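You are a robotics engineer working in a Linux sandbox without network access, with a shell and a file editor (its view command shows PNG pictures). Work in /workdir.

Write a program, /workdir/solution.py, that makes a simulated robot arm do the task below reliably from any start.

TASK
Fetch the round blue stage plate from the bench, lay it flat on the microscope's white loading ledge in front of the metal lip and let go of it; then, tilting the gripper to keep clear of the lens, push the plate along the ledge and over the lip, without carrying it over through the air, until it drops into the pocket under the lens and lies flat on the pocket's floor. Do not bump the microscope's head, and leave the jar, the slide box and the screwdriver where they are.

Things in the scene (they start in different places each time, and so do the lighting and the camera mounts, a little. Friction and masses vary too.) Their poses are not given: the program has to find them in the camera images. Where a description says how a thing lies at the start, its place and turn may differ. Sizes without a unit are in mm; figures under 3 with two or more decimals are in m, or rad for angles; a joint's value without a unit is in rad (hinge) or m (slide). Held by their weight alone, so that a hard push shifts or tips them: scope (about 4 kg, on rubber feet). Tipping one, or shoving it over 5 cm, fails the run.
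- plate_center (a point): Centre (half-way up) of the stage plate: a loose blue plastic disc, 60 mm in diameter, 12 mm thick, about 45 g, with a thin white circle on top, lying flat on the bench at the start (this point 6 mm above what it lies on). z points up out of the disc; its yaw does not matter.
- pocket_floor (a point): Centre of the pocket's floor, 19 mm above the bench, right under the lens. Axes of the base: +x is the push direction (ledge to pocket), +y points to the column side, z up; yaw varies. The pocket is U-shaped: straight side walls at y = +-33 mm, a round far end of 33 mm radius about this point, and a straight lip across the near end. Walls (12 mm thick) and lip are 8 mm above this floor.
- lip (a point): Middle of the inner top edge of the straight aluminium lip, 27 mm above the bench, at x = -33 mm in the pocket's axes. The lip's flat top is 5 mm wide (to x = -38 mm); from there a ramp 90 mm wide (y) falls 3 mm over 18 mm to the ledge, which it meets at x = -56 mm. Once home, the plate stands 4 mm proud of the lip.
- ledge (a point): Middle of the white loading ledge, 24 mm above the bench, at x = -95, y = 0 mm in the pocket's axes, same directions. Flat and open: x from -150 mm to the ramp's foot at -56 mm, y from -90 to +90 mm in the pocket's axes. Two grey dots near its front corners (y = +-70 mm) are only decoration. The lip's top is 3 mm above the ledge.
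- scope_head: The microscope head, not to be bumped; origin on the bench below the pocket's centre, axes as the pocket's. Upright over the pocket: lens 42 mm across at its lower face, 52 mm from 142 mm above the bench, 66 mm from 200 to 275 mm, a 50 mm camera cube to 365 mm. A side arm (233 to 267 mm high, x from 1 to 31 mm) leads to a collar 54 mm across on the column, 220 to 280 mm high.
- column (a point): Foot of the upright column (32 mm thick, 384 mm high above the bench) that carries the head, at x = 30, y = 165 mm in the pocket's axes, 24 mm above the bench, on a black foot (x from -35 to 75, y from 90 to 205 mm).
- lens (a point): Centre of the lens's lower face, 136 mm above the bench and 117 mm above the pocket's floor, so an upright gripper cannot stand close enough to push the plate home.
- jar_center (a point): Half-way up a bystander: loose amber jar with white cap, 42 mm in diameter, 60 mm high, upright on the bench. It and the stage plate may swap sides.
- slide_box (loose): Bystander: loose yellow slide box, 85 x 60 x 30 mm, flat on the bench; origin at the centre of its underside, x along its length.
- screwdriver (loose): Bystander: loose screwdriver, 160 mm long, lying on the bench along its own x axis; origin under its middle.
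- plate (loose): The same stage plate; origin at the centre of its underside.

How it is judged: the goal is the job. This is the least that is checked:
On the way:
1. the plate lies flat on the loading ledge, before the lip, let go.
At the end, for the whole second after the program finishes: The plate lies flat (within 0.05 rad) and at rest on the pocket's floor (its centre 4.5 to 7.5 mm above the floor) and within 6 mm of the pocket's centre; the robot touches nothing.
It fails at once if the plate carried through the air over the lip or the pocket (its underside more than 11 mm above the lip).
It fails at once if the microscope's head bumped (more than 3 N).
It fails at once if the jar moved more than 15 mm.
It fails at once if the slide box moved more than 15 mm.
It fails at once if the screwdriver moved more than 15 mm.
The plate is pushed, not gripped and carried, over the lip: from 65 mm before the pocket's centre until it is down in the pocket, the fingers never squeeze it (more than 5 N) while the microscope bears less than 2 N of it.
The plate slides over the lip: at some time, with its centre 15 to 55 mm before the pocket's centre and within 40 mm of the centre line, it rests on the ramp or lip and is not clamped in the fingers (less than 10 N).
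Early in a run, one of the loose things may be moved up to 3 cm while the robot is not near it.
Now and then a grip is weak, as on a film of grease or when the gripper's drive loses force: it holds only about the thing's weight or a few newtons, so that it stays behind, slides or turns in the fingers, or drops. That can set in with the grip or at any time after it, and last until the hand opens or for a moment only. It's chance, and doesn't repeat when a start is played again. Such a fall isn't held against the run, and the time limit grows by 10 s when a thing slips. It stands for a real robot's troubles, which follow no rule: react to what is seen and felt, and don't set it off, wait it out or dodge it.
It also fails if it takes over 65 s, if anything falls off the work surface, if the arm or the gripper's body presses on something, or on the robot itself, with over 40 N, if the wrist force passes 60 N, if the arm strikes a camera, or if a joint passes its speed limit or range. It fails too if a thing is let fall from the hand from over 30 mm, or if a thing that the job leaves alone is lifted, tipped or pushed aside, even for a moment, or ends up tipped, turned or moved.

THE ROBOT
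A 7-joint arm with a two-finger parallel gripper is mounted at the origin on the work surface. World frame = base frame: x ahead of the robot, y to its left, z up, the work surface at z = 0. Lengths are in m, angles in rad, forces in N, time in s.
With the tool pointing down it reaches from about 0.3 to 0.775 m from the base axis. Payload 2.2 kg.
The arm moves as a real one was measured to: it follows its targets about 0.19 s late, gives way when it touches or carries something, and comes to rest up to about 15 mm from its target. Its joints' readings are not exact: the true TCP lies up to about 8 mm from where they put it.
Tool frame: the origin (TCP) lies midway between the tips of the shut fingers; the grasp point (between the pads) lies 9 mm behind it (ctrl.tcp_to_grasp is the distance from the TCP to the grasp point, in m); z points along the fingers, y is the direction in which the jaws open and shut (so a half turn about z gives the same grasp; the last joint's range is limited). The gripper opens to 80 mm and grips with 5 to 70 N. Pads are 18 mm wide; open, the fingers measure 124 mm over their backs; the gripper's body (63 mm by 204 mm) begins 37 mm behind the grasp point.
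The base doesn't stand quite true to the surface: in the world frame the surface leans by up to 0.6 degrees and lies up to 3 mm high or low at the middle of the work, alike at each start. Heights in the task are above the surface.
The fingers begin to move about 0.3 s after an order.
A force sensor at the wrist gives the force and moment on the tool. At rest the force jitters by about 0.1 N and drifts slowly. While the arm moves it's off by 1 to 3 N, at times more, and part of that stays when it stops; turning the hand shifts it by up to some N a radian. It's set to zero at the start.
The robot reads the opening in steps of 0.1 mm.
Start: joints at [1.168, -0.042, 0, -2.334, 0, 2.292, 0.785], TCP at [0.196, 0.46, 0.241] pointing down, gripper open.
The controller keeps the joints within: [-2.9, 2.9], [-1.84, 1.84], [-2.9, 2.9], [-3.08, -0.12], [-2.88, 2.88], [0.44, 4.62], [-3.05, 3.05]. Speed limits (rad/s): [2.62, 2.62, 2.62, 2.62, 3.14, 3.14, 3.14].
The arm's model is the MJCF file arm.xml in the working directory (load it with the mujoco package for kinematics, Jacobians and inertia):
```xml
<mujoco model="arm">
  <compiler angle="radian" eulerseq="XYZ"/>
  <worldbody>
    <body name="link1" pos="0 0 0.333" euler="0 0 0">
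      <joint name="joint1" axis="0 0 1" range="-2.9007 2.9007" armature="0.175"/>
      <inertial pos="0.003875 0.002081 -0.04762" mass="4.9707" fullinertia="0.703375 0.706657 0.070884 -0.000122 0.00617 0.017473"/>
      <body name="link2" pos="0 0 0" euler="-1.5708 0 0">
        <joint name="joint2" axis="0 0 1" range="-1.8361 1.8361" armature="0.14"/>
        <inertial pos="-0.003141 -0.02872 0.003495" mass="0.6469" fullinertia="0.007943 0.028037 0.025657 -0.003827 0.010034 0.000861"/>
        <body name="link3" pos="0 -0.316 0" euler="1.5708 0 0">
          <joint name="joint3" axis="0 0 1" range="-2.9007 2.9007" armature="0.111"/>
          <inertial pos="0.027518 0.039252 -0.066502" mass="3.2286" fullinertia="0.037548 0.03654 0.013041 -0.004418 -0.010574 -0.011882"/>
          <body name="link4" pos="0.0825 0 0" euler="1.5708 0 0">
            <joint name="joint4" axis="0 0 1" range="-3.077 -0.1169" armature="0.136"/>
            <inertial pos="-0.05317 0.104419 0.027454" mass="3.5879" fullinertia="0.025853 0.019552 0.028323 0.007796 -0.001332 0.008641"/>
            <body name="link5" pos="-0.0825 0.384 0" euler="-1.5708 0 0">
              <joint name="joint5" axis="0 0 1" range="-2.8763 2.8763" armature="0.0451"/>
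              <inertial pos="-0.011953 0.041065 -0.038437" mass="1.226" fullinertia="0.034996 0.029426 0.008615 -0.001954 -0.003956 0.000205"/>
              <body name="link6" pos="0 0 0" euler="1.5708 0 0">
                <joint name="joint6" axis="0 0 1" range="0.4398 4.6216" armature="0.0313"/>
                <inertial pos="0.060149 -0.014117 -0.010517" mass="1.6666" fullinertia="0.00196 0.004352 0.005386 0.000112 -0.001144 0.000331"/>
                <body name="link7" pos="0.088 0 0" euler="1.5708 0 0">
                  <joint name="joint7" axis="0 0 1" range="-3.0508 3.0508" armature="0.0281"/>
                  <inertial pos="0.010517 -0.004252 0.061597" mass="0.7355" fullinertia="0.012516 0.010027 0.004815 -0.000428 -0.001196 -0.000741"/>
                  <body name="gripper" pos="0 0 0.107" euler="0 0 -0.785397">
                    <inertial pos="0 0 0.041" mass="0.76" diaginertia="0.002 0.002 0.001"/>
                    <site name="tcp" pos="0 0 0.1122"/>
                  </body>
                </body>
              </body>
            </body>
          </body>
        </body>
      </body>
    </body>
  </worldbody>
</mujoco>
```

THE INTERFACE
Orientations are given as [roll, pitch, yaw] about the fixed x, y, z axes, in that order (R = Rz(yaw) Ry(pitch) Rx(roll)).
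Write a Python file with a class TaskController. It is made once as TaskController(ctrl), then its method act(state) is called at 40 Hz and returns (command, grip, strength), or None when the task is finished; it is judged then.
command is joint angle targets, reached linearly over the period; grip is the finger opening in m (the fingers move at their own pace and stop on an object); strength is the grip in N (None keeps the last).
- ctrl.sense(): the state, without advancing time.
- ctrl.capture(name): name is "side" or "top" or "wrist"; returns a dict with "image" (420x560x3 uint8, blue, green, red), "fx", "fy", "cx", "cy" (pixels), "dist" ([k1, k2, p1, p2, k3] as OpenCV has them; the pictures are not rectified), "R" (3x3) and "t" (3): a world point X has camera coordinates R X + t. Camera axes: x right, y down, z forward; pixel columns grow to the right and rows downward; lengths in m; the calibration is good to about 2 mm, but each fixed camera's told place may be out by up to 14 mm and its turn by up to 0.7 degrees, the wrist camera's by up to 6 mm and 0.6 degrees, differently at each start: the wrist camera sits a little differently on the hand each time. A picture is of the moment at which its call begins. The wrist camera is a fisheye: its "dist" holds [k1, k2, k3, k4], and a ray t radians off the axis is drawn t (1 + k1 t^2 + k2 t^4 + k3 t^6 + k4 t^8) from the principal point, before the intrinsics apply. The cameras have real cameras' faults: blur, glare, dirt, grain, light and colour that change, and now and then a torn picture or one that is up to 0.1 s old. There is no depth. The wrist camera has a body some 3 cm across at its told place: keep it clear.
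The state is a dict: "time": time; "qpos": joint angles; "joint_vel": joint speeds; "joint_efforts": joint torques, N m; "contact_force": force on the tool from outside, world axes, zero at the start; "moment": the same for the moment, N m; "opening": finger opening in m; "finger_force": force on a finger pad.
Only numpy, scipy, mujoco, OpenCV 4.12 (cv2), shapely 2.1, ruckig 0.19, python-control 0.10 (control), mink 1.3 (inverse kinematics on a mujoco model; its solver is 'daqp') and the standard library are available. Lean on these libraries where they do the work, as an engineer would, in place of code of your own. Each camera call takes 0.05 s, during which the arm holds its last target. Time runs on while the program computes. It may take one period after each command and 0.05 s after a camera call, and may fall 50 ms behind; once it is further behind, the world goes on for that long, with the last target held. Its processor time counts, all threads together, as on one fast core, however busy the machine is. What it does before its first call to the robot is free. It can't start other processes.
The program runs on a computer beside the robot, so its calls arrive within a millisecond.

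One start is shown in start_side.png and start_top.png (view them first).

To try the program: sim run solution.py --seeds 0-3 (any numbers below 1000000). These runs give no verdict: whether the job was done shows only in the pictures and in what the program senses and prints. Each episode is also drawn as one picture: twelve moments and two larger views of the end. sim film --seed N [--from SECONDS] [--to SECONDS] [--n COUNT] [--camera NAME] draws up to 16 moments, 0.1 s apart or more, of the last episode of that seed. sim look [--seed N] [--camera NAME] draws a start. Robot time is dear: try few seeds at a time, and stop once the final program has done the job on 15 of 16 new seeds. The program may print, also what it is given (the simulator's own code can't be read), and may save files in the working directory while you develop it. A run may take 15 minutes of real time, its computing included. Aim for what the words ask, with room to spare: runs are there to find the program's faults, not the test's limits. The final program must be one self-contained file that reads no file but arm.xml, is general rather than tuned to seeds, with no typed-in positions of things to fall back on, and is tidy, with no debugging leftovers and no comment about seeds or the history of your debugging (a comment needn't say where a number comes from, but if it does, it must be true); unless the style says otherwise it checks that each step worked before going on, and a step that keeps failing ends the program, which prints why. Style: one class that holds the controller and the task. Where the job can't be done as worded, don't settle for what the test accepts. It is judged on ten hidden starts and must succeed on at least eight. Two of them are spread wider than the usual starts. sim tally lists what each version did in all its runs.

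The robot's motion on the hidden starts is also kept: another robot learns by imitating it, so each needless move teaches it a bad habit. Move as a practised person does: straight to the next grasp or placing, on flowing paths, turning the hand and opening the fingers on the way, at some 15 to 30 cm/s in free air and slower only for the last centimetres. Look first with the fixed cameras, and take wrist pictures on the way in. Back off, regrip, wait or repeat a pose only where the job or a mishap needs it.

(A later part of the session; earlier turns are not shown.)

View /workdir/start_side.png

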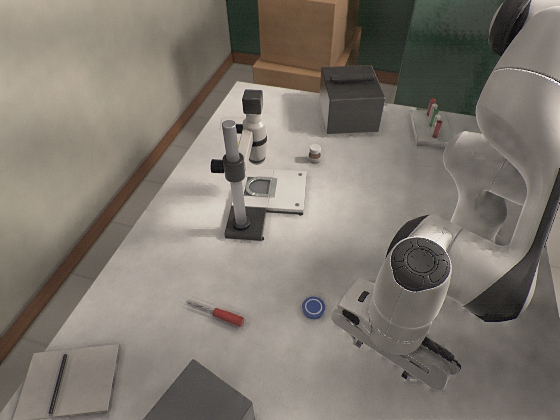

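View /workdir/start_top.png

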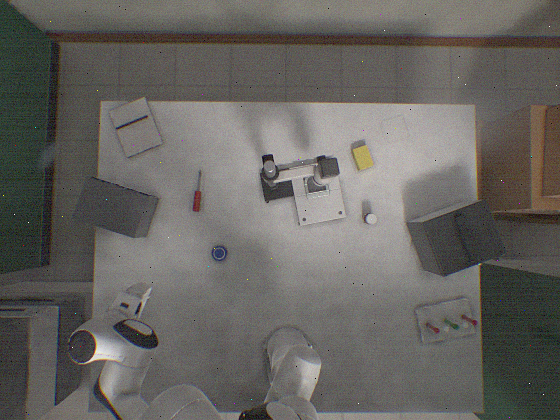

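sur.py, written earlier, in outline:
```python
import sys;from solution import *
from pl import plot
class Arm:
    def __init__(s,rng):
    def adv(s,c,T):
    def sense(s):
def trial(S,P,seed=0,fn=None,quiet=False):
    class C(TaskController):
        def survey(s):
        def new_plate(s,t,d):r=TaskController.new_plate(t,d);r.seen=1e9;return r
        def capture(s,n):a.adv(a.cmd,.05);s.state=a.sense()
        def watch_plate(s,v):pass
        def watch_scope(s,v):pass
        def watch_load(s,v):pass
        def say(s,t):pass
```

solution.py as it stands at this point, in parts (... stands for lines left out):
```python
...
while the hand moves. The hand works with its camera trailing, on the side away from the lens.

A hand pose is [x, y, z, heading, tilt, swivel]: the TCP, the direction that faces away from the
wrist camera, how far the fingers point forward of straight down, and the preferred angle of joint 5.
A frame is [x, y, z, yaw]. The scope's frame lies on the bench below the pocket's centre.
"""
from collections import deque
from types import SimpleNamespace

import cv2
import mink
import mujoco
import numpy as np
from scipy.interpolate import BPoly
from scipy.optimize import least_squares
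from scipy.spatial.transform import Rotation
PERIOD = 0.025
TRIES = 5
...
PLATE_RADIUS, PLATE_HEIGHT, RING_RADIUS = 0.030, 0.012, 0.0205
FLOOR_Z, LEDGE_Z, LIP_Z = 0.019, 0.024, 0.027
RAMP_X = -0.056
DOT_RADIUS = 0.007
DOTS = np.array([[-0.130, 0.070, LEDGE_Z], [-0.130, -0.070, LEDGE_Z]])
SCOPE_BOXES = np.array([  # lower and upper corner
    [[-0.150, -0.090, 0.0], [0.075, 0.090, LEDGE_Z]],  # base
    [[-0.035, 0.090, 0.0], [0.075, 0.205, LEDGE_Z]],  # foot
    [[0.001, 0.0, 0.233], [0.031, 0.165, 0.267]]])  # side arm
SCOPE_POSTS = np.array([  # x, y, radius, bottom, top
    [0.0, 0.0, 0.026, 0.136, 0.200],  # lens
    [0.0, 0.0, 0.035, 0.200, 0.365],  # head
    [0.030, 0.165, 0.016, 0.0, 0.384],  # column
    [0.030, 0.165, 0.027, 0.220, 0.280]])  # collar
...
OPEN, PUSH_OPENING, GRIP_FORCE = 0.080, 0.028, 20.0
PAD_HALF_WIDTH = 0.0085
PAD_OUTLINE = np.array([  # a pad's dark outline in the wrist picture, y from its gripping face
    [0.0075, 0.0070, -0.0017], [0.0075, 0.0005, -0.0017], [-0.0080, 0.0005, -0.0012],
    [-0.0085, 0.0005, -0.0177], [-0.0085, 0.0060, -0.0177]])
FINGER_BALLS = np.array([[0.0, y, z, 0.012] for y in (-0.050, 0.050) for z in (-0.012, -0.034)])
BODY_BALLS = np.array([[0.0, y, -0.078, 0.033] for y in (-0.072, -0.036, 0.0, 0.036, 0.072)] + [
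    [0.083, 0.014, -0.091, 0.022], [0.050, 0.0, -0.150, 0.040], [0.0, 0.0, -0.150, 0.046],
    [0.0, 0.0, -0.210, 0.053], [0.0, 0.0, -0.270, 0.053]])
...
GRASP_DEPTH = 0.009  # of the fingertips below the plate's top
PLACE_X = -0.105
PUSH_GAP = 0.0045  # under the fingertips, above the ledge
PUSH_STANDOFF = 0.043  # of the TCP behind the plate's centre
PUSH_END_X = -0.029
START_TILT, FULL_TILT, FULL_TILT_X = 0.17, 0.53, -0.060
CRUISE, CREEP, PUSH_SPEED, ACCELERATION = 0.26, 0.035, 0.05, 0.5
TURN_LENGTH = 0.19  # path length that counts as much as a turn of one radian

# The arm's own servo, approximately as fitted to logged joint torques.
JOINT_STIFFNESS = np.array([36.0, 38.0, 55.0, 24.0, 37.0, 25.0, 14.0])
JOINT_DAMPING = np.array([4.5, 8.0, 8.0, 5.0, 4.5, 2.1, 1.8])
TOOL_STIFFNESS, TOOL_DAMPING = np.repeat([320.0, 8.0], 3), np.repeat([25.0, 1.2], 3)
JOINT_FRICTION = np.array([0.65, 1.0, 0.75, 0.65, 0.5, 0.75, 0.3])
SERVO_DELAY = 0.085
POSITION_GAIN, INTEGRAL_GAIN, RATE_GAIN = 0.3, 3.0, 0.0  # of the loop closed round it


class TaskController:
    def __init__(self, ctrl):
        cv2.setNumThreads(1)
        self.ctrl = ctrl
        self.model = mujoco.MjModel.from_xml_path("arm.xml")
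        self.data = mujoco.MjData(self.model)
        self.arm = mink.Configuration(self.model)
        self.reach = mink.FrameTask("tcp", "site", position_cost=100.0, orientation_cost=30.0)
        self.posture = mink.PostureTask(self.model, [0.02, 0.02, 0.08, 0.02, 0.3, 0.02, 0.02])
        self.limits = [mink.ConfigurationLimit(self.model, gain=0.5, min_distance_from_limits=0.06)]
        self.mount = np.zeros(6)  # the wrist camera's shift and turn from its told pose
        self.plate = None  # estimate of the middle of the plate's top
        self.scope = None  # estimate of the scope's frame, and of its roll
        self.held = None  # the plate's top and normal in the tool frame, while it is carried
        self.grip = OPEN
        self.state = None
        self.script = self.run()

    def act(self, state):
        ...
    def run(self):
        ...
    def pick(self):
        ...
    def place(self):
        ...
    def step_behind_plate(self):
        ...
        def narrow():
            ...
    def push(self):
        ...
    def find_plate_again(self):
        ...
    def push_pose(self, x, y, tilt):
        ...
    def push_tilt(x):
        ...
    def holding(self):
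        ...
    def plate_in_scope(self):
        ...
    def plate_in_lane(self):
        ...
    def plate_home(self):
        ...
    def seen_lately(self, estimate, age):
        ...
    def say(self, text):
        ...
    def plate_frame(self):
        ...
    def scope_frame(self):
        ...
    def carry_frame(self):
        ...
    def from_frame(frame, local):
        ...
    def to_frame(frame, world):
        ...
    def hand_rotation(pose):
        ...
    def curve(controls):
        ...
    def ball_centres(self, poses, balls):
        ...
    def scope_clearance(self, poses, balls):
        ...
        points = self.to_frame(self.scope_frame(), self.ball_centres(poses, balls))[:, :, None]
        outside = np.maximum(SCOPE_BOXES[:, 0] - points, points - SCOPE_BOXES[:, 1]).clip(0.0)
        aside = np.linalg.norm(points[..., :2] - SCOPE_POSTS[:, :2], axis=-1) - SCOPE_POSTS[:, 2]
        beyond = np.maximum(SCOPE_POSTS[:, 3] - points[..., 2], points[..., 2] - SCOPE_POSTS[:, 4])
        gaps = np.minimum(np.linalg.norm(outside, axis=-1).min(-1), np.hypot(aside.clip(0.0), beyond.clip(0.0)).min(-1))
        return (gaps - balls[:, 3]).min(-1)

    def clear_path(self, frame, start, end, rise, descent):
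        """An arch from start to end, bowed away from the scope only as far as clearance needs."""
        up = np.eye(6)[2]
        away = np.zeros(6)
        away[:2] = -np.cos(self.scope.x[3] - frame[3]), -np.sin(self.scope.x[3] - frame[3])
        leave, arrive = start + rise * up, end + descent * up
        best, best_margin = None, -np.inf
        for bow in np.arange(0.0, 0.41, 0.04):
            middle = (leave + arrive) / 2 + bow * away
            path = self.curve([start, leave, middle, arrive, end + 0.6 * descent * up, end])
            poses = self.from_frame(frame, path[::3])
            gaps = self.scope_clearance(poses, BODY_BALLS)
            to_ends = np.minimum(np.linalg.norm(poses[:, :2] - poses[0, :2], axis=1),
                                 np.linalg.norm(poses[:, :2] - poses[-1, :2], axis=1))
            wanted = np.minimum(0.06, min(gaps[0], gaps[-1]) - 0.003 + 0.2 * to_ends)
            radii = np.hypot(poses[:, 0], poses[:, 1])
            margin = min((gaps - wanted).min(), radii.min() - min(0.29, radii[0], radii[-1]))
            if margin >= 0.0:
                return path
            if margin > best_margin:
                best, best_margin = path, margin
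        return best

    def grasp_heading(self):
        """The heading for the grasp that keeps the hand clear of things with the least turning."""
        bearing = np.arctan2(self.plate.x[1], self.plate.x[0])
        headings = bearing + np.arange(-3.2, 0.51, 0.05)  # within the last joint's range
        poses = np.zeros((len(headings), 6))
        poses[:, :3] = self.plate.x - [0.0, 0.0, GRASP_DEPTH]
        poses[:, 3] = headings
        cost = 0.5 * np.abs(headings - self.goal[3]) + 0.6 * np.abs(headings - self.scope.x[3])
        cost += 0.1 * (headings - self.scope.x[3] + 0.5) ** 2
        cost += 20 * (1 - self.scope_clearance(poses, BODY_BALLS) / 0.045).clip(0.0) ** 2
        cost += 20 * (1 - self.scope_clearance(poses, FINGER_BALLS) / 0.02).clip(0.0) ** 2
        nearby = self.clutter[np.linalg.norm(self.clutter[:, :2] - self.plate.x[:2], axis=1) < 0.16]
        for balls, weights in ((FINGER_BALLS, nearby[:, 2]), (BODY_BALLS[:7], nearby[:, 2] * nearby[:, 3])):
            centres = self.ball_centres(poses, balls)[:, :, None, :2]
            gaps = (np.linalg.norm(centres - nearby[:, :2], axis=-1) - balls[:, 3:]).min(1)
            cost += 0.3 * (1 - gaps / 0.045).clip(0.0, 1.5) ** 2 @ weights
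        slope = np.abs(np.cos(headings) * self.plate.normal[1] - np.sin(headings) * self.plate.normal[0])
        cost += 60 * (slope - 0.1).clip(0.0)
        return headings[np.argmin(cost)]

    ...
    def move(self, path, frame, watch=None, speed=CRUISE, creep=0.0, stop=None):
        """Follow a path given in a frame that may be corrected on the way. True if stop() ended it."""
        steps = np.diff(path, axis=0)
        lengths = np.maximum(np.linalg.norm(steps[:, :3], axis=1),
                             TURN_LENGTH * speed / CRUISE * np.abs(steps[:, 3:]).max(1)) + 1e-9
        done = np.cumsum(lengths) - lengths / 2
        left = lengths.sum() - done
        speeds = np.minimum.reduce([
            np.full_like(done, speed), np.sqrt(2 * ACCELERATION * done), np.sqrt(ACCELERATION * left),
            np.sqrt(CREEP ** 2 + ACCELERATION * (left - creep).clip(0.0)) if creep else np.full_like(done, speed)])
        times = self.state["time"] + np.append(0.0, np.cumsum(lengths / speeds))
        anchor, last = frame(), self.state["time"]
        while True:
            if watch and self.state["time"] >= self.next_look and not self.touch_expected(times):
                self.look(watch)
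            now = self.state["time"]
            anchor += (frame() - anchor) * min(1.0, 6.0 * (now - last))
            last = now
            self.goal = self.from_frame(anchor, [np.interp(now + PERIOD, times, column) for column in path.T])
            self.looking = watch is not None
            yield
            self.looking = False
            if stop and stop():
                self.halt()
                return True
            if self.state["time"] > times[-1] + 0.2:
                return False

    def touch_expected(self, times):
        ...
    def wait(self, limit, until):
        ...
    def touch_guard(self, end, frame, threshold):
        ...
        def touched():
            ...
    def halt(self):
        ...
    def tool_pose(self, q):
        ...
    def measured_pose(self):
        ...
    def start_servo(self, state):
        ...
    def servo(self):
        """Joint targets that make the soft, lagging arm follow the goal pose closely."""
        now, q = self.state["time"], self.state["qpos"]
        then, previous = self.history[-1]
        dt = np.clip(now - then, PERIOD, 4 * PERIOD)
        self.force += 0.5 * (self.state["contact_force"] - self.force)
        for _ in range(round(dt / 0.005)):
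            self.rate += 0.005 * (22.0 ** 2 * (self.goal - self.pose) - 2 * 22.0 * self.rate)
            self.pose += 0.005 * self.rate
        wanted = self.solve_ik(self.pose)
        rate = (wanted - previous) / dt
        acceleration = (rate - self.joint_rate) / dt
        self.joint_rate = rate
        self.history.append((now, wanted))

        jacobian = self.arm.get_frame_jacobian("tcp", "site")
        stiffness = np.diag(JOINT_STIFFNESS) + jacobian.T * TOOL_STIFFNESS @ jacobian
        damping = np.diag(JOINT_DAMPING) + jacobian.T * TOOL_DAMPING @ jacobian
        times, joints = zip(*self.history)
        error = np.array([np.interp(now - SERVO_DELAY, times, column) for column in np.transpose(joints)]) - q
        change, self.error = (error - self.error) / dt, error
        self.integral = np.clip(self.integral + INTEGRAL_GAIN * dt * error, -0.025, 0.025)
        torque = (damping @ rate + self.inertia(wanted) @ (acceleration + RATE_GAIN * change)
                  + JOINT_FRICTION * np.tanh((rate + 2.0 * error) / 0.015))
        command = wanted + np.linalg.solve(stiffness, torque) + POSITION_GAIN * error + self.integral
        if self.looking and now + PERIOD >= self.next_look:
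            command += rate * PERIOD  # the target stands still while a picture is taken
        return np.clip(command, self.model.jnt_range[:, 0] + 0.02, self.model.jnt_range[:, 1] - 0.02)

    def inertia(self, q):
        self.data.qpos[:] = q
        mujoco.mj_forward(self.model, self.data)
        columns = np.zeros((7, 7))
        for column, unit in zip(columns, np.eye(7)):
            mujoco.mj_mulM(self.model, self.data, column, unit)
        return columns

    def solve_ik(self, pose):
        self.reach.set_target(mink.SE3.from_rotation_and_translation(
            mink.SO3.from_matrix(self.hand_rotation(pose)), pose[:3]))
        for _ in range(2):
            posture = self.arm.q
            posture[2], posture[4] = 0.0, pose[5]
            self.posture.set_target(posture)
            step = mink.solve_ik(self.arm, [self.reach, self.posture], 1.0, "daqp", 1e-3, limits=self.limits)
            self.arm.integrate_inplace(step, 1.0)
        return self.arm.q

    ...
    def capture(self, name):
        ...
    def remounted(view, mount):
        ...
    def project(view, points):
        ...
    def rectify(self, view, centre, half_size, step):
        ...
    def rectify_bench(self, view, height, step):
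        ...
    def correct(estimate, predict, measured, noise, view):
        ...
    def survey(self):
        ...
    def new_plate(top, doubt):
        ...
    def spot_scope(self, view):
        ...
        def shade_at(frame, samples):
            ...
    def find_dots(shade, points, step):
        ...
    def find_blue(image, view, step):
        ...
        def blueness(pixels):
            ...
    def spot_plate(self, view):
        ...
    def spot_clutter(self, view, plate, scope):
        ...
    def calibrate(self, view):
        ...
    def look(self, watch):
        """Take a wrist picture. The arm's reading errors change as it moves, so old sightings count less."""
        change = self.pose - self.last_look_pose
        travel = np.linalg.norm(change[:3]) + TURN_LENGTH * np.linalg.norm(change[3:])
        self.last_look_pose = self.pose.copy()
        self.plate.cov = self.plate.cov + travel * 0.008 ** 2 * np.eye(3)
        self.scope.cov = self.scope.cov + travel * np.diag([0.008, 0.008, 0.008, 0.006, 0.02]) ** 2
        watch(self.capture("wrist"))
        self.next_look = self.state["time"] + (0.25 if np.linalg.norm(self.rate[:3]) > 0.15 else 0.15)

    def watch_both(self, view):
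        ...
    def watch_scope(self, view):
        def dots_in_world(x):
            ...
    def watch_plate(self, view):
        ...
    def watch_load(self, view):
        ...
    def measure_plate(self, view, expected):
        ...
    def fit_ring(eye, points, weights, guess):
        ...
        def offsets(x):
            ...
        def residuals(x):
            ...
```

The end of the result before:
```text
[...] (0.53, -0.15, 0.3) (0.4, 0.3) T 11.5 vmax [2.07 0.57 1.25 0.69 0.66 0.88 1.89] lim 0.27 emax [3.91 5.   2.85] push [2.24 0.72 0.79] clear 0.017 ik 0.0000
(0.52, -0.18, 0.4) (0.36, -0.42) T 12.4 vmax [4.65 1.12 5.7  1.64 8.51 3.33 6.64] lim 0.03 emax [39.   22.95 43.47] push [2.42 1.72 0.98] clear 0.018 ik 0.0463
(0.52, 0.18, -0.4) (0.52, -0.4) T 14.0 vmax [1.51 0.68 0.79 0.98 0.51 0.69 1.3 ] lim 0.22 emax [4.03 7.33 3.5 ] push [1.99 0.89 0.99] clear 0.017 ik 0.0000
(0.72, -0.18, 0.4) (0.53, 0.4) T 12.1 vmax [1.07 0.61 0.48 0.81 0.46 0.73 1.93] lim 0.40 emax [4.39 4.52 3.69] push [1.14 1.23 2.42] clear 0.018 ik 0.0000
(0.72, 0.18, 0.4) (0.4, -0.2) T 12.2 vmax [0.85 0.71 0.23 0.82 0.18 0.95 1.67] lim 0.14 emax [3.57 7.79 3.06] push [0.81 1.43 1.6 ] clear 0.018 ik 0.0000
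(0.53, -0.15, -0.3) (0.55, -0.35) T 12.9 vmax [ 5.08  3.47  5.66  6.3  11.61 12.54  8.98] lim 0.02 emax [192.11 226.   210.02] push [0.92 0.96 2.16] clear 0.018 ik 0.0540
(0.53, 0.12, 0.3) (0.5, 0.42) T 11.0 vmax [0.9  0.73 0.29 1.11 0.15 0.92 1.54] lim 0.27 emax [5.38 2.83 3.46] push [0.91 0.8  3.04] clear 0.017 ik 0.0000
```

```bash
cd /workdir; sed -i 's/RATE_GAIN = 0.3, 3.0, 0.0/RATE_GAIN = 0.6, 2.0, 5.0/; s/SERVO_DELAY = 0.085/SERVO_DELAY = 0.095/' solution.py; python -c "
from sur import *
trial((.52,-.18,.4),(.36,-.42),0,'r1.png');trial((.53,-.15,-.3),(.55,-.35),0,'r2.png')
cv2.imwrite('z.png',np.vstack([cv2.imread('r1.png')[:440],cv2.imread('r2.png')[:440]]))"
```

View /workdir/z.png

```text
(0.52, -0.18, 0.4) (0.36, -0.42) T 12.4 vmax [4.84 1.14 7.04 1.78 9.75 3.66 7.64] lim 0.03 emax [47.88 27.87 43.73] push [0.89 0.65 1.01] clear 0.018 ik 0.0463
(0.53, -0.15, -0.3) (0.55, -0.35) T 13.0 vmax [ 4.64  3.74  7.47  6.34 11.74 12.7   8.97] lim 0.02 emax [197.47 219.48 202.26] push [1.12 1.03 0.65] clear 0.018 ik 0.0540
```

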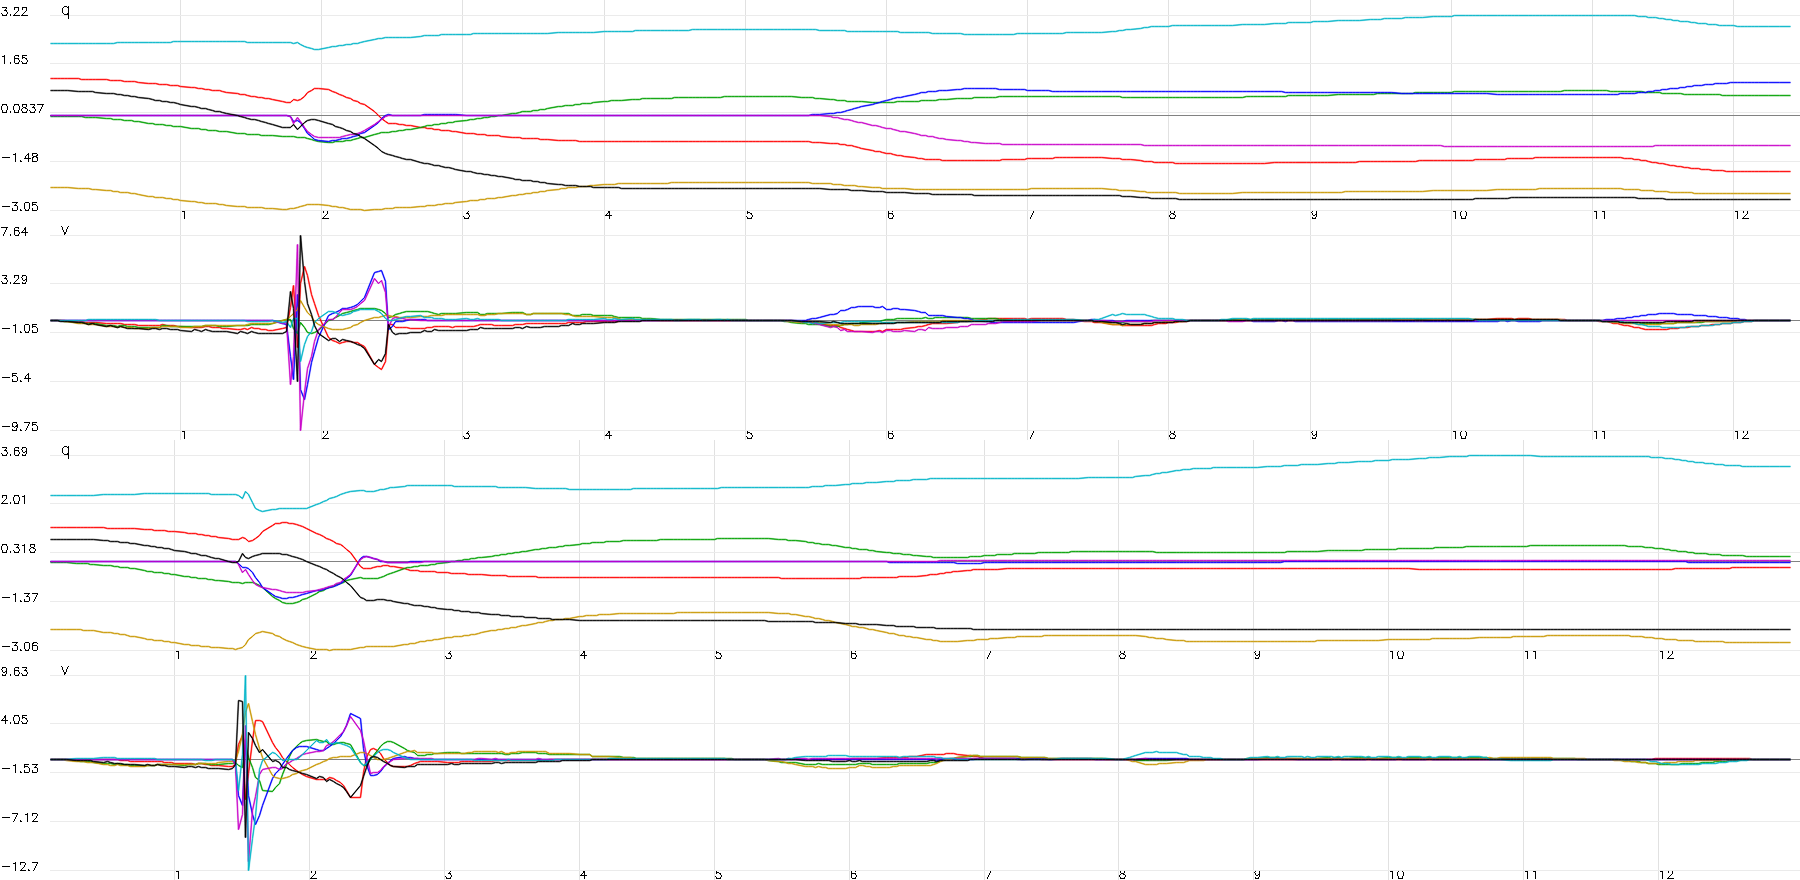

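```bash
cd /workdir; python - <<'E'
s=open('solution.py').read()
a=s.index("    def clear_path");b=s.index("    def grasp_heading")
s=s[:a]+'''    def clear_path(self, frame, start, end, rise, descent):
        """An arch from start to end, bowed only as far as it needs to clear the scope and the arm's base."""
        up = np.eye(6)[2]
        away = np.zeros(6)
        away[:2] = -np.cos(self.scope.x[3] - frame[3]), -np.sin(self.scope.x[3] - frame[3])
        leave, arrive = start + rise * up, end + descent * up
        bows = product((-0.12, -0.06, -0.03, 0.0, 0.03, 0.06, 0.12, 0.18, 0.26), repeat=2)
        best, best_margin = None, -np.inf
        for first, second in sorted(bows, key=np.linalg.norm):
            path = self.curve([start, leave, 0.7 * leave + 0.3 * arrive + first * away,
                               0.3 * leave + 0.7 * arrive + second * away, arrive, end + 0.7 * descent * up, end])
            poses = self.from_frame(frame, path[::3])
            gaps = self.scope_clearance(poses, BODY_BALLS)
            from_start, from_end = (np.linalg.norm(poses[:, :2] - poses[k, :2], axis=1) for k in (0, -1))
            wanted = np.minimum(gaps[0] + 0.15 * from_start, gaps[-1] + 0.15 * from_end).clip(None, 0.06) - 0.003
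            radii = np.hypot(poses[:, 0], poses[:, 1])
            margin = min((gaps - wanted).min(), 3 * (radii.min() - min(MIN_RADIUS, radii[0], radii[-1]) + 0.002))
            if margin >= 0.0:
                return path
            if margin > best_margin:
                best, best_margin = path, margin
        return best

'''+s[b:]
s=s.replace("from types import","from itertools import product\nfrom types import")
s=s.replace("TURN_LENGTH = 0.19","MIN_RADIUS = 0.32  # any nearer the base, the elbow folds to its limit\nTURN_LENGTH = 0.19")
s=s.replace("np.abs(steps[:, 3:]).max(1))","np.abs(steps[:, 3:] * [1.0, 2.0, 1.8]).max(1))")
s=s.replace("min_distance_from_limits=0.06)]","min_distance_from_limits=0.05),\n                       mink.VelocityLimit(self.model, {f\"joint{k}\": 2.0 for k in range(1, 8)})]")
s=s.replace("self.solve_ik(self.pose)","self.solve_ik(self.pose, dt)").replace("def solve_ik(self, pose)","def solve_ik(self, pose, dt)").replace('self.posture], 1.0, "daqp"','self.posture], dt / 2, "daqp"').replace("integrate_inplace(step, 1.0)","integrate_inplace(step, dt / 2)")
open('solution.py','w').write(s)
E
python sur.py; cat > rnd.py <<'E'
from sur import *
from multiprocessing import Pool
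def f(i):
    r=np.random.default_rng(i)
    while 1:
        S=np.round(r.uniform([.51,-.18,-.38],[.71,.18,.38]),3);P=np.round([r.uniform(.32,.56),r.choice([-1,1])*r.uniform(.15,.48)],3)
        l=TaskController.to_frame(np.array([*S[:2],0,S[2]]),[*P,0])
        if min(np.linalg.norm(np.maximum(b[0]-l,l-b[1]).clip(0)) for b in SCOPE_BOXES[:2])>.075:break
    trial(S,P,i)
with Pool(4) as p:p.map(f,range(40))
E
OMP_NUM_THREADS=1 python rnd.py
```

```text
(0.65, 0.04, 0.26) (0.48, 0.3) T 10.9 vmax [2.13 0.55 1.85 0.68 0.31 0.88 1.96] lim 0.63 emax [6.07 4.31 2.19] push [1.14 0.95 0.73] clear 0.018 ik 0.0003
(0.53, 0, 0) (0.47, 0.27) T 10.6 vmax [2.21 0.65 1.78 0.71 0.   0.9  1.75] lim 0.22 emax [3.24 4.52 2.18] push [1.27 1.24 0.72] clear 0.018 ik 0.0001
(0.5, 0, 0) (0.4, -0.3) T 12.3 vmax [0.99 0.7  0.66 0.59 0.09 0.92 1.53] lim 0.13 emax [2.58 5.43 2.95] push [0.88 0.65 1.62] clear 0.018 ik 0.0004
(0.53, -0.15, 0.3) (0.4, 0.3) T 11.5 vmax [1.93 0.55 1.68 0.6  0.71 0.85 1.86] lim 0.33 emax [2.46 4.58 2.07] push [1.27 0.52 0.55] clear 0.017 ik 0.0003
(0.52, -0.18, 0.4) (0.36, -0.42) T 12.8 vmax [0.89 0.69 0.92 0.64 0.78 0.66 1.24] lim 0.12 emax [2.32 3.55 2.43] push [1.05 1.08 0.85] clear 0.018 ik 0.0002
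(0.52, 0.18, -0.4) (0.52, -0.4) T 14.0 vmax [1.5  0.69 0.78 0.92 0.51 0.66 1.29] lim 0.23 emax [1.92 4.33 2.49] push [0.71 0.72 0.76] clear 0.018 ik 0.0003
(0.72, -0.18, 0.4) (0.53, 0.4) T 12.2 vmax [1.33 0.61 1.07 0.62 0.45 0.71 1.87] lim 0.40 emax [2.98 4.44 2.52] push [0.63 0.66 1.1 ] clear 0.018 ik 0.0007
(0.72, 0.18, 0.4) (0.4, -0.2) T 12.3 vmax [0.85 0.71 0.41 0.81 0.18 0.92 1.66] lim 0.14 emax [2.07 4.41 2.25] push [0.72 0.66 0.72] clear 0.018 ik 0.0004
(0.53, -0.15, -0.3) (0.55, -0.35) T 13.0 vmax [0.93 0.73 0.12 1.06 0.07 0.92 1.31] lim 0.07 emax [2.81 3.08 2.83] push [0.8  1.08 1.43] clear 0.018 ik 0.0003
(0.53, 0.12, 0.3) (0.5, 0.42) T 11.2 vmax [1.07 0.7  0.74 1.06 0.21 0.88 1.6 ] lim 0.24 emax [3.56 3.18 2.52] push [0.72 0.82 1.67] clear 0.018 ik 0.0005
[ 0.62 -0.06 -0.1 ] [ 0.41 -0.36] T 12.6 vmax [0.96 0.67 0.61 0.67 0.03 0.89 1.44] lim 0.15 emax [2.22 4.35 2.42] push [0.69 0.31 0.69] clear 0.018 ik 0.0004
[0.64 0.14 0.21] [ 0.37 -0.44] T 13.8 vmax [0.87 0.69 0.29 0.71 0.03 0.91 1.37] lim 0.14 emax [2.19 4.   2.95] push [0.64 0.61 1.5 ] clear 0.018 ik 0.0003
[ 0.6  -0.05 -0.3 ] [0.43 0.23] T 10.5 vmax [2.23 0.57 1.78 0.62 0.39 0.87 1.95] lim 0.47 emax [3.41 3.94 2.66] push [0.67 0.53 1.58] clear 0.018 ik 0.0002
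[ 0.59  0.08 -0.17] [0.34 0.34] T 10.4 vmax [1.98 0.52 1.74 0.6  0.48 0.89 1.81] lim 0.49 emax [2.35 4.07 2.22] push [1.04 0.53 1.24] clear 0.018 ik 0.0001
[ 0.59  0.15 -0.17] [ 0.33 -0.39] T 13.6 vmax [1.26 0.65 0.7  0.59 0.38 0.89 1.41] lim 0.13 emax [2.2  4.28 2.9 ] push [0.88 0.55 1.18] clear 0.018 ik 0.0004
[ 0.57 -0.01 -0.29] [ 0.45 -0.17] T 11.5 vmax [1.7  0.77 0.97 0.61 0.55 0.89 1.2 ] lim 0.13 emax [2.17 4.91 2.44] push [1.03 0.48 0.77] clear 0.018 ik 0.0002
[ 0.65 -0.07 -0.29] [ 0.4  -0.41] T 13.1 vmax [0.91 0.67 0.54 0.71 0.22 0.9  1.4 ] lim 0.14 emax [1.9  4.07 2.47] push [0.59 0.75 0.63] clear 0.018 ik 0.0004
[0.68 0.14 0.2 ] [ 0.33 -0.26] T 12.7 vmax [0.98 0.67 0.62 0.74 0.11 0.89 1.55] lim 0.13 emax [2.45 4.39 2.76] push [0.93 0.44 1.67] clear 0.018 ik 0.0004
[ 0.59 -0.04 -0.36] [ 0.38 -0.41] T 13.1 vmax [1.07 0.66 0.67 0.62 0.33 0.9  1.37] lim 0.16 emax [2.43 4.44 2.66] push [1.19 0.46 1.3 ] clear 0.017 ik 0.0003
[ 0.64 -0.08 -0.35] [ 0.32 -0.45] T 13.4 vmax [0.96 0.63 0.62 0.68 0.23 0.9  1.33] lim 0.15 emax [2.27 4.   2.4 ] push [1.07 1.03 0.64] clear 0.018 ik 0.0003
[ 0.61  0.16 -0.27] [ 0.55 -0.29] T 13.1 vmax [1.22 0.66 0.63 0.69 0.55 0.86 1.32] lim 0.30 emax [2.89 4.46 2.8 ] push [1.39 0.4  1.09] clear 0.018 ik 0.0003
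[ 0.56 -0.07  0.24] [ 0.34 -0.39] T 12.7 vmax [0.97 0.63 0.92 0.56 0.56 0.88 1.39] lim 0.15 emax [2.38 3.5  2.05] push [1.09 0.54 0.55] clear 0.018 ik 0.0004
[0.67 0.04 0.16] [ 0.34 -0.47] T 13.8 vmax [0.88 0.64 0.19 0.73 0.09 0.9  1.33] lim 0.14 emax [3.12 4.27 2.4 ] push [0.88 1.28 1.15] clear 0.018 ik 0.0003
[ 0.58 -0.11 -0.31] [ 0.48 -0.48] T 13.4 vmax [0.86 0.7  0.33 0.85 0.15 0.91 1.34] lim 0.15 emax [2.18 4.34 2.42] push [0.55 0.83 0.58] clear 0.018 ik 0.0003
[ 0.65  0.05 -0.28] [ 0.35 -0.43] T 13.7 vmax [1.02 0.67 0.51 0.65 0.33 0.89 1.37] lim 0.14 emax [2.05 4.18 2.43] push [0.58 0.79 0.97] clear 0.018 ik 0.0003
[0.6  0.03 0.31] [0.38 0.27] T 10.9 vmax [2.12 0.54 1.8  0.61 0.42 0.87 1.94] lim 0.49 emax [3.72 3.77 2.3 ] push [0.81 0.83 1.05] clear 0.017 ik 0.0002
[ 0.51  0.13 -0.2 ] [ 0.48 -0.41] T 13.8 vmax [1.45 0.69 1.35 0.82 0.45 0.92 1.39] lim 0.17 emax [2.28 4.2  2.75] push [0.63 0.5  1.16] clear 0.018 ik 0.0004
[0.6  0.15 0.24] [ 0.54 -0.42] T 13.7 vmax [0.87 0.69 0.48 0.84 0.06 0.91 1.34] lim 0.20 emax [3.08 4.7  2.73] push [1.13 1.34 1.26] clear 0.018 ik 0.0003
[ 0.68 -0.08  0.08] [0.51 0.45] T 11.7 vmax [1.21 0.66 0.99 0.72 0.17 0.89 1.87] lim 0.67 emax [2.8  3.87 1.86] push [0.74 0.73 0.66] clear 0.018 ik 0.0007
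[ 0.7  -0.1   0.25] [0.36 0.2 ] T 11.2 vmax [3.51 0.63 3.39 0.68 0.58 0.86 2.03] lim 0.37 emax [6.01 8.26 2.18] push [0.61 0.95 0.78] clear 0.018 ik 0.0002
[ 0.54 -0.    0.08] [ 0.33 -0.46] T 13.4 vmax [0.94 0.62 0.58 0.63 0.08 0.92 1.31] lim 0.17 emax [2.26 4.33 2.53] push [1.18 1.25 0.82] clear 0.018 ik 0.0003
[ 0.65  0.11 -0.12] [ 0.33 -0.2 ] T 12.2 vmax [1.31 0.7  0.59 0.66 0.38 0.87 1.62] lim 0.13 emax [2.24 4.12 2.62] push [0.92 0.86 1.42] clear 0.018 ik 0.0004
[ 0.62 -0.03 -0.31] [ 0.4  -0.16] T 11.4 vmax [1.49 0.72 0.81 0.63 0.58 0.88 1.19] lim 0.17 emax [2.28 5.39 2.5 ] push [1.   0.66 0.72] clear 0.018 ik 0.0001
[ 0.68 -0.12  0.04] [ 0.41 -0.28] T 11.9 vmax [0.99 0.69 0.67 0.72 0.45 0.89 1.54] lim 0.15 emax [3.43 4.24 2.43] push [0.66 0.99 0.76] clear 0.018 ik 0.0004
[ 0.58 -0.03  0.06] [ 0.44 -0.34] T 12.5 vmax [0.93 0.69 0.6  0.65 0.18 0.89 1.47] lim 0.15 emax [2.17 3.87 2.3 ] push [0.64 0.63 0.76] clear 0.018 ik 0.0004
[ 0.71  0.1  -0.29] [ 0.37 -0.4 ] T 13.7 vmax [1.02 0.67 0.47 0.7  0.36 0.88 1.41] lim 0.14 emax [2.2  4.06 2.53] push [0.8  0.28 1.18] clear 0.017 ik 0.0004
[ 0.61 -0.1  -0.33] [0.49 0.33] T 11.0 vmax [1.77 0.55 1.29 0.65 0.21 0.88 1.87] lim 0.51 emax [2.87 4.25 2.08] push [0.35 0.87 0.45] clear 0.018 ik 0.0002
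[ 0.55 -0.04  0.3 ] [0.42 0.32] T 11.2 vmax [3.6  0.58 3.22 0.65 0.51 0.9  1.91] lim 0.37 emax [12.97  9.16  2.09] push [0.75 0.81 0.74] clear 0.018 ik 0.0002
[ 0.65  0.06 -0.33] [ 0.49 -0.3 ] T 12.7 vmax [1.16 0.67 0.58 0.62 0.51 0.86 1.36] lim 0.23 emax [2.74 4.74 2.67] push [0.83 0.54 0.86] clear 0.018 ik 0.0003
[ 0.68 -0.   -0.05] [0.44 0.2 ] T 10.5 vmax [2.18 0.56 1.8  0.72 0.57 0.88 2.08] lim 0.54 emax [4.63 2.92 2.58] push [0.87 1.16 1.16] clear 0.017 ik 0.0013
```

```bash
cd /workdir; python - <<'E'
s=open('solution.py').read()
s=s.replace("""        steps = np.diff(path, axis=0)
        lengths = np.maximum(np.linalg.norm(steps[:, :3], axis=1),
                             TURN_LENGTH * speed / CRUISE * np.abs(steps[:, 3:] * [1.0, 2.0, 1.8]).max(1)) + 1e-9
""","""        poses = self.from_frame(frame(), path)
        poses[:, 3] -= np.arctan2(poses[:, 1], poses[:, 0])  # what the last joint has to turn
        steps = np.diff(poses, axis=0)
        seconds = np.column_stack([np.linalg.norm(steps[:, :3], axis=1) / speed, steps[:, 3:] / TURN_SPEEDS])
        lengths = speed * np.linalg.norm(seconds, ord=4, axis=1) + 1e-9
""")
s=s.replace("TURN_LENGTH = 0.19  # path length that counts as much as a turn of one radian","TURN_SPEEDS = np.array([1.7, 0.7, 0.7])  # of heading, tilt and swivel")
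s=s.replace("TURN_LENGTH * np.linalg.norm(change[3:])","0.2 * np.linalg.norm(change[3:])")
open('solution.py','w').write(s)
E
OMP_NUM_THREADS=1 python rnd.py | sed 's/push.*clear/clear/' | awk 'NR<=40'
cat > dbg_tail.py <<'E'

import pickle as _pk, time as _tm
_Base=TaskController
class TaskController(_Base):
    def __init__(s,ctrl):
        super().__init__(ctrl); s._log=[]; s._ims=[]; s._ev=[]
    def capture(s,name):
        v=super().capture(name); s._view=v
        if name!='wrist': s._ims.append(dict(name=name,view=vars(v)|{'late':None},t=s.state['time']))
        return v
    def measure_plate(s,v,e):
        s._sight=super().measure_plate(v,e); return s._sight
    def look(s,w):
        s._sight=None;t=_tm.process_time();super().look(w);t=_tm.process_time()-t
        s._ims.append(dict(name='wrist',view=vars(s._view)|{'late':None},t=s.state['time'],cpu=t,w=w.__name__,scope=s.scope.x.copy(),sok=s.scope.seen==s.state['time'],plate=s.plate.x.copy(),pok=s.plate.seen==s.state['time'],sight=s._sight and vars(s._sight),held=s.held and s.held.top.copy()))
    def move(s,*a,**k):
        t=s.state['time'];r=yield from super().move(*a,**k)
        s._ev.append((round(t,2),round(s.state['time'],2),r));return r
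    def act(s,st):
        try: r=super().act(st)
        except Exception:
            import traceback;traceback.print_exc();r=None
        if r is not None: s._log.append(dict(st=s.state,cmd=r[0],grip=r[1],ref=s.history[-1][1],pose=s.pose.copy(),scope=s.scope.x.copy()))
        else:
            f='data/run_%d.pkl'%int(_tm.time()*1000);_pk.dump(dict(log=s._log,ims=s._ims,ev=s._ev,mount=s.mount),open(f,'wb'))
            np.set_printoptions(precision=1,suppress=True)
            print(f,s._ev);print('final',s.plate_in_scope()*1e3,s.to_frame(np.r_[0,0,0,s.scope.x[3]],s.plate.normal)[:2]*1e3)
        return r
E
cat > go.sh <<'E'
cat solution.py dbg_tail.py > dbg.py; sim run dbg.py --seeds $1
E
```

```text
[ 0.53 -0.1   0.23] [ 0.46 -0.29] T 12.5 vmax [1.24 0.77 1.17 0.71 0.66 0.88 1.2 ] lim 0.14 emax [2.35 3.89 2.08] clear 0.018 ik 0.0001
[0.7  0.   0.36] [ 0.34 -0.27] T 12.7 vmax [0.78 0.7  0.59 0.66 0.45 0.85 1.38] lim 0.13 emax [3.01 3.76 2.49] clear 0.018 ik 0.0003
[0.67 0.11 0.01] [0.39 0.28] T 10.7 vmax [2.37 0.53 2.14 0.68 0.28 0.85 1.73] lim 0.58 emax [2.35 2.59 2.39] clear 0.018 ik 0.0001
[ 0.62 -0.14 -0.18] [ 0.42 -0.3 ] T 12.1 vmax [0.81 0.69 0.12 0.65 0.09 0.86 1.17] lim 0.16 emax [2.19 5.05 3.03] clear 0.018 ik 0.0001
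[0.68 0.13 0.24] [ 0.38 -0.46] T 14.2 vmax [0.82 0.64 0.26 0.74 0.04 0.89 1.27] lim 0.14 emax [2.12 4.34 2.81] clear 0.018 ik 0.0002
[ 0.68 -0.05  0.15] [ 0.53 -0.33] T 12.7 vmax [0.89 0.65 0.5  0.69 0.37 0.87 1.31] lim 0.20 emax [2.88 3.24 2.5 ] clear 0.018 ik 0.0003
[ 0.65 -0.07 -0.29] [ 0.4  -0.41] T 13.3 vmax [0.82 0.67 0.42 0.69 0.22 0.89 1.31] lim 0.14 emax [1.86 4.03 2.44] clear 0.018 ik 0.0002
[0.68 0.14 0.2 ] [ 0.33 -0.26] T 12.9 vmax [0.78 0.65 0.33 0.72 0.1  0.86 1.4 ] lim 0.13 emax [2.57 4.59 2.84] clear 0.018 ik 0.0003
[ 0.59 -0.04 -0.36] [ 0.38 -0.41] T 13.3 vmax [1.06 0.67 0.64 0.62 0.32 0.88 1.28] lim 0.16 emax [2.4  4.34 2.63] clear 0.017 ik 0.0002
[ 0.64 -0.08 -0.35] [ 0.32 -0.45] T 13.6 vmax [0.97 0.61 0.61 0.66 0.23 0.88 1.25] lim 0.15 emax [2.37 3.93 2.19] clear 0.018 ik 0.0002
[ 0.61  0.16 -0.27] [ 0.55 -0.29] T 13.4 vmax [1.15 0.64 0.63 0.68 0.51 0.84 1.25] lim 0.30 emax [2.8  4.21 2.93] clear 0.018 ik 0.0003
[ 0.56 -0.07  0.24] [ 0.34 -0.39] T 13.0 vmax [0.96 0.65 0.88 0.54 0.5  0.86 1.29] lim 0.15 emax [2.41 3.25 2.08] clear 0.018 ik 0.0002
[0.67 0.04 0.16] [ 0.34 -0.47] T 14.0 vmax [0.83 0.64 0.16 0.71 0.09 0.88 1.25] lim 0.14 emax [3.04 4.17 2.37] clear 0.018 ik 0.0002
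[ 0.58 -0.11 -0.31] [ 0.48 -0.48] T 13.6 vmax [0.82 0.71 0.31 0.86 0.15 0.89 1.26] lim 0.15 emax [2.14 4.15 2.29] clear 0.018 ik 0.0002
[ 0.65  0.05 -0.28] [ 0.35 -0.43] T 13.9 vmax [1.01 0.64 0.62 0.63 0.32 0.87 1.28] lim 0.14 emax [1.99 4.26 2.69] clear 0.018 ik 0.0002
[0.6  0.03 0.31] [0.38 0.27] T 11.0 vmax [1.73 0.54 1.52 0.59 0.41 0.86 1.78] lim 0.49 emax [2.85 3.82 2.45] clear 0.018 ik 0.0001
[ 0.51  0.13 -0.2 ] [ 0.48 -0.41] T 14.0 vmax [1.42 0.67 1.31 0.81 0.43 0.9  1.29] lim 0.17 emax [2.23 4.17 2.88] clear 0.018 ik 0.0002
[0.6  0.15 0.24] [ 0.54 -0.42] T 14.0 vmax [0.93 0.68 0.6  0.81 0.05 0.88 1.26] lim 0.20 emax [2.5  4.62 2.58] clear 0.018 ik 0.0002
[ 0.62 -0.06 -0.1 ] [ 0.41 -0.36] T 12.8 vmax [0.85 0.65 0.47 0.65 0.03 0.86 1.33] lim 0.15 emax [2.29 4.4  2.29] clear 0.018 ik 0.0003
[0.64 0.14 0.21] [ 0.37 -0.44] T 14.0 vmax [0.82 0.66 0.39 0.7  0.02 0.88 1.28] lim 0.14 emax [2.15 4.02 3.05] clear 0.018 ik 0.0002
[ 0.6  -0.05 -0.3 ] [0.43 0.23] T 10.8 vmax [2.34 0.56 1.99 0.59 0.38 0.85 1.58] lim 0.47 emax [2.82 4.04 2.72] clear 0.019 ik 0.0001
[ 0.59  0.08 -0.17] [0.34 0.34] T 10.6 vmax [1.97 0.53 1.74 0.58 0.47 0.85 1.74] lim 0.49 emax [2.34 3.85 2.37] clear 0.018 ik 0.0002
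[ 0.59  0.15 -0.17] [ 0.33 -0.39] T 13.9 vmax [1.24 0.66 0.69 0.57 0.37 0.87 1.31] lim 0.14 emax [2.16 4.2  3.03] clear 0.018 ik 0.0002
[ 0.57 -0.01 -0.29] [ 0.45 -0.17] T 11.8 vmax [1.5  0.75 0.89 0.6  0.5  0.86 1.15] lim 0.13 emax [2.16 4.72 2.54] clear 0.018 ik 0.0001
[ 0.56 -0.03 -0.31] [ 0.46 -0.44] T 13.6 vmax [1.01 0.66 0.73 0.76 0.28 0.89 1.27] lim 0.15 emax [2.02 4.31 2.3 ] clear 0.018 ik 0.0002
[ 0.69 -0.16  0.13] [ 0.43 -0.16] T 11.9 vmax [1.04 0.65 0.8  0.68 0.67 0.84 1.46] lim 0.22 emax [2.49 2.79 3.08] clear 0.017 ik 0.0003
[ 0.54  0.03 -0.09] [0.4  0.47] T 11.1 vmax [0.95 0.62 0.78 0.66 0.15 0.87 1.72] lim 0.28 emax [2.28 3.74 2.31] clear 0.018 ik 0.0004
[ 0.61  0.01 -0.28] [0.39 0.41] T 10.9 vmax [0.98 0.51 0.78 0.59 0.36 0.85 1.7 ] lim 0.53 emax [2.33 3.83 2.16] clear 0.018 ik 0.0003
[ 0.68 -0.08  0.08] [0.51 0.45] T 11.9 vmax [1.   0.58 0.76 0.69 0.17 0.87 1.67] lim 0.67 emax [2.62 3.83 2.33] clear 0.018 ik 0.0006
[ 0.7  -0.1   0.25] [0.36 0.2 ] T 11.6 vmax [2.34 0.62 2.21 0.66 0.46 0.83 1.71] lim 0.37 emax [2.28 2.2  2.34] clear 0.018 ik 0.0001
[ 0.54 -0.    0.08] [ 0.33 -0.46] T 13.6 vmax [0.86 0.63 0.49 0.61 0.08 0.9  1.24] lim 0.17 emax [2.23 4.33 2.41] clear 0.018 ik 0.0002
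[ 0.65  0.11 -0.12] [ 0.33 -0.2 ] T 12.5 vmax [1.29 0.66 0.58 0.63 0.37 0.85 1.44] lim 0.13 emax [2.21 3.38 2.75] clear 0.018 ik 0.0004
[ 0.62 -0.03 -0.31] [ 0.4  -0.16] T 11.7 vmax [1.33 0.7  0.74 0.61 0.53 0.84 1.14] lim 0.17 emax [1.97 5.   2.27] clear 0.018 ik 0.0001
[ 0.68 -0.12  0.04] [ 0.41 -0.28] T 12.3 vmax [0.93 0.69 0.56 0.69 0.42 0.86 1.4 ] lim 0.15 emax [2.14 2.51 2.43] clear 0.018 ik 0.0004
[ 0.58 -0.03  0.06] [ 0.44 -0.34] T 12.7 vmax [0.89 0.66 0.54 0.61 0.17 0.87 1.35] lim 0.15 emax [2.13 3.84 2.23] clear 0.018 ik 0.0003
[ 0.71  0.1  -0.29] [ 0.37 -0.4 ] T 13.9 vmax [1.01 0.69 0.62 0.68 0.35 0.85 1.31] lim 0.14 emax [2.16 4.07 2.64] clear 0.017 ik 0.0002
[ 0.61 -0.1  -0.33] [0.49 0.33] T 11.3 vmax [1.6  0.55 1.29 0.63 0.2  0.86 1.57] lim 0.51 emax [2.33 3.97 2.04] clear 0.018 ik 0.0002
[ 0.55 -0.04  0.3 ] [0.42 0.32] T 11.4 vmax [2.16 0.57 1.94 0.63 0.49 0.87 1.78] lim 0.37 emax [2.06 4.08 2.27] clear 0.018 ik 0.0002
[ 0.65  0.06 -0.33] [ 0.49 -0.3 ] T 13.0 vmax [1.1  0.66 0.55 0.63 0.48 0.86 1.27] lim 0.23 emax [2.23 4.98 2.63] clear 0.018 ik 0.0003
[ 0.68 -0.   -0.05] [0.44 0.2 ] T 10.9 vmax [2.33 0.55 2.04 0.7  0.09 0.87 1.62] lim 0.54 emax [2.34 2.48 2.63] clear 0.018 ik 0.0001
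```

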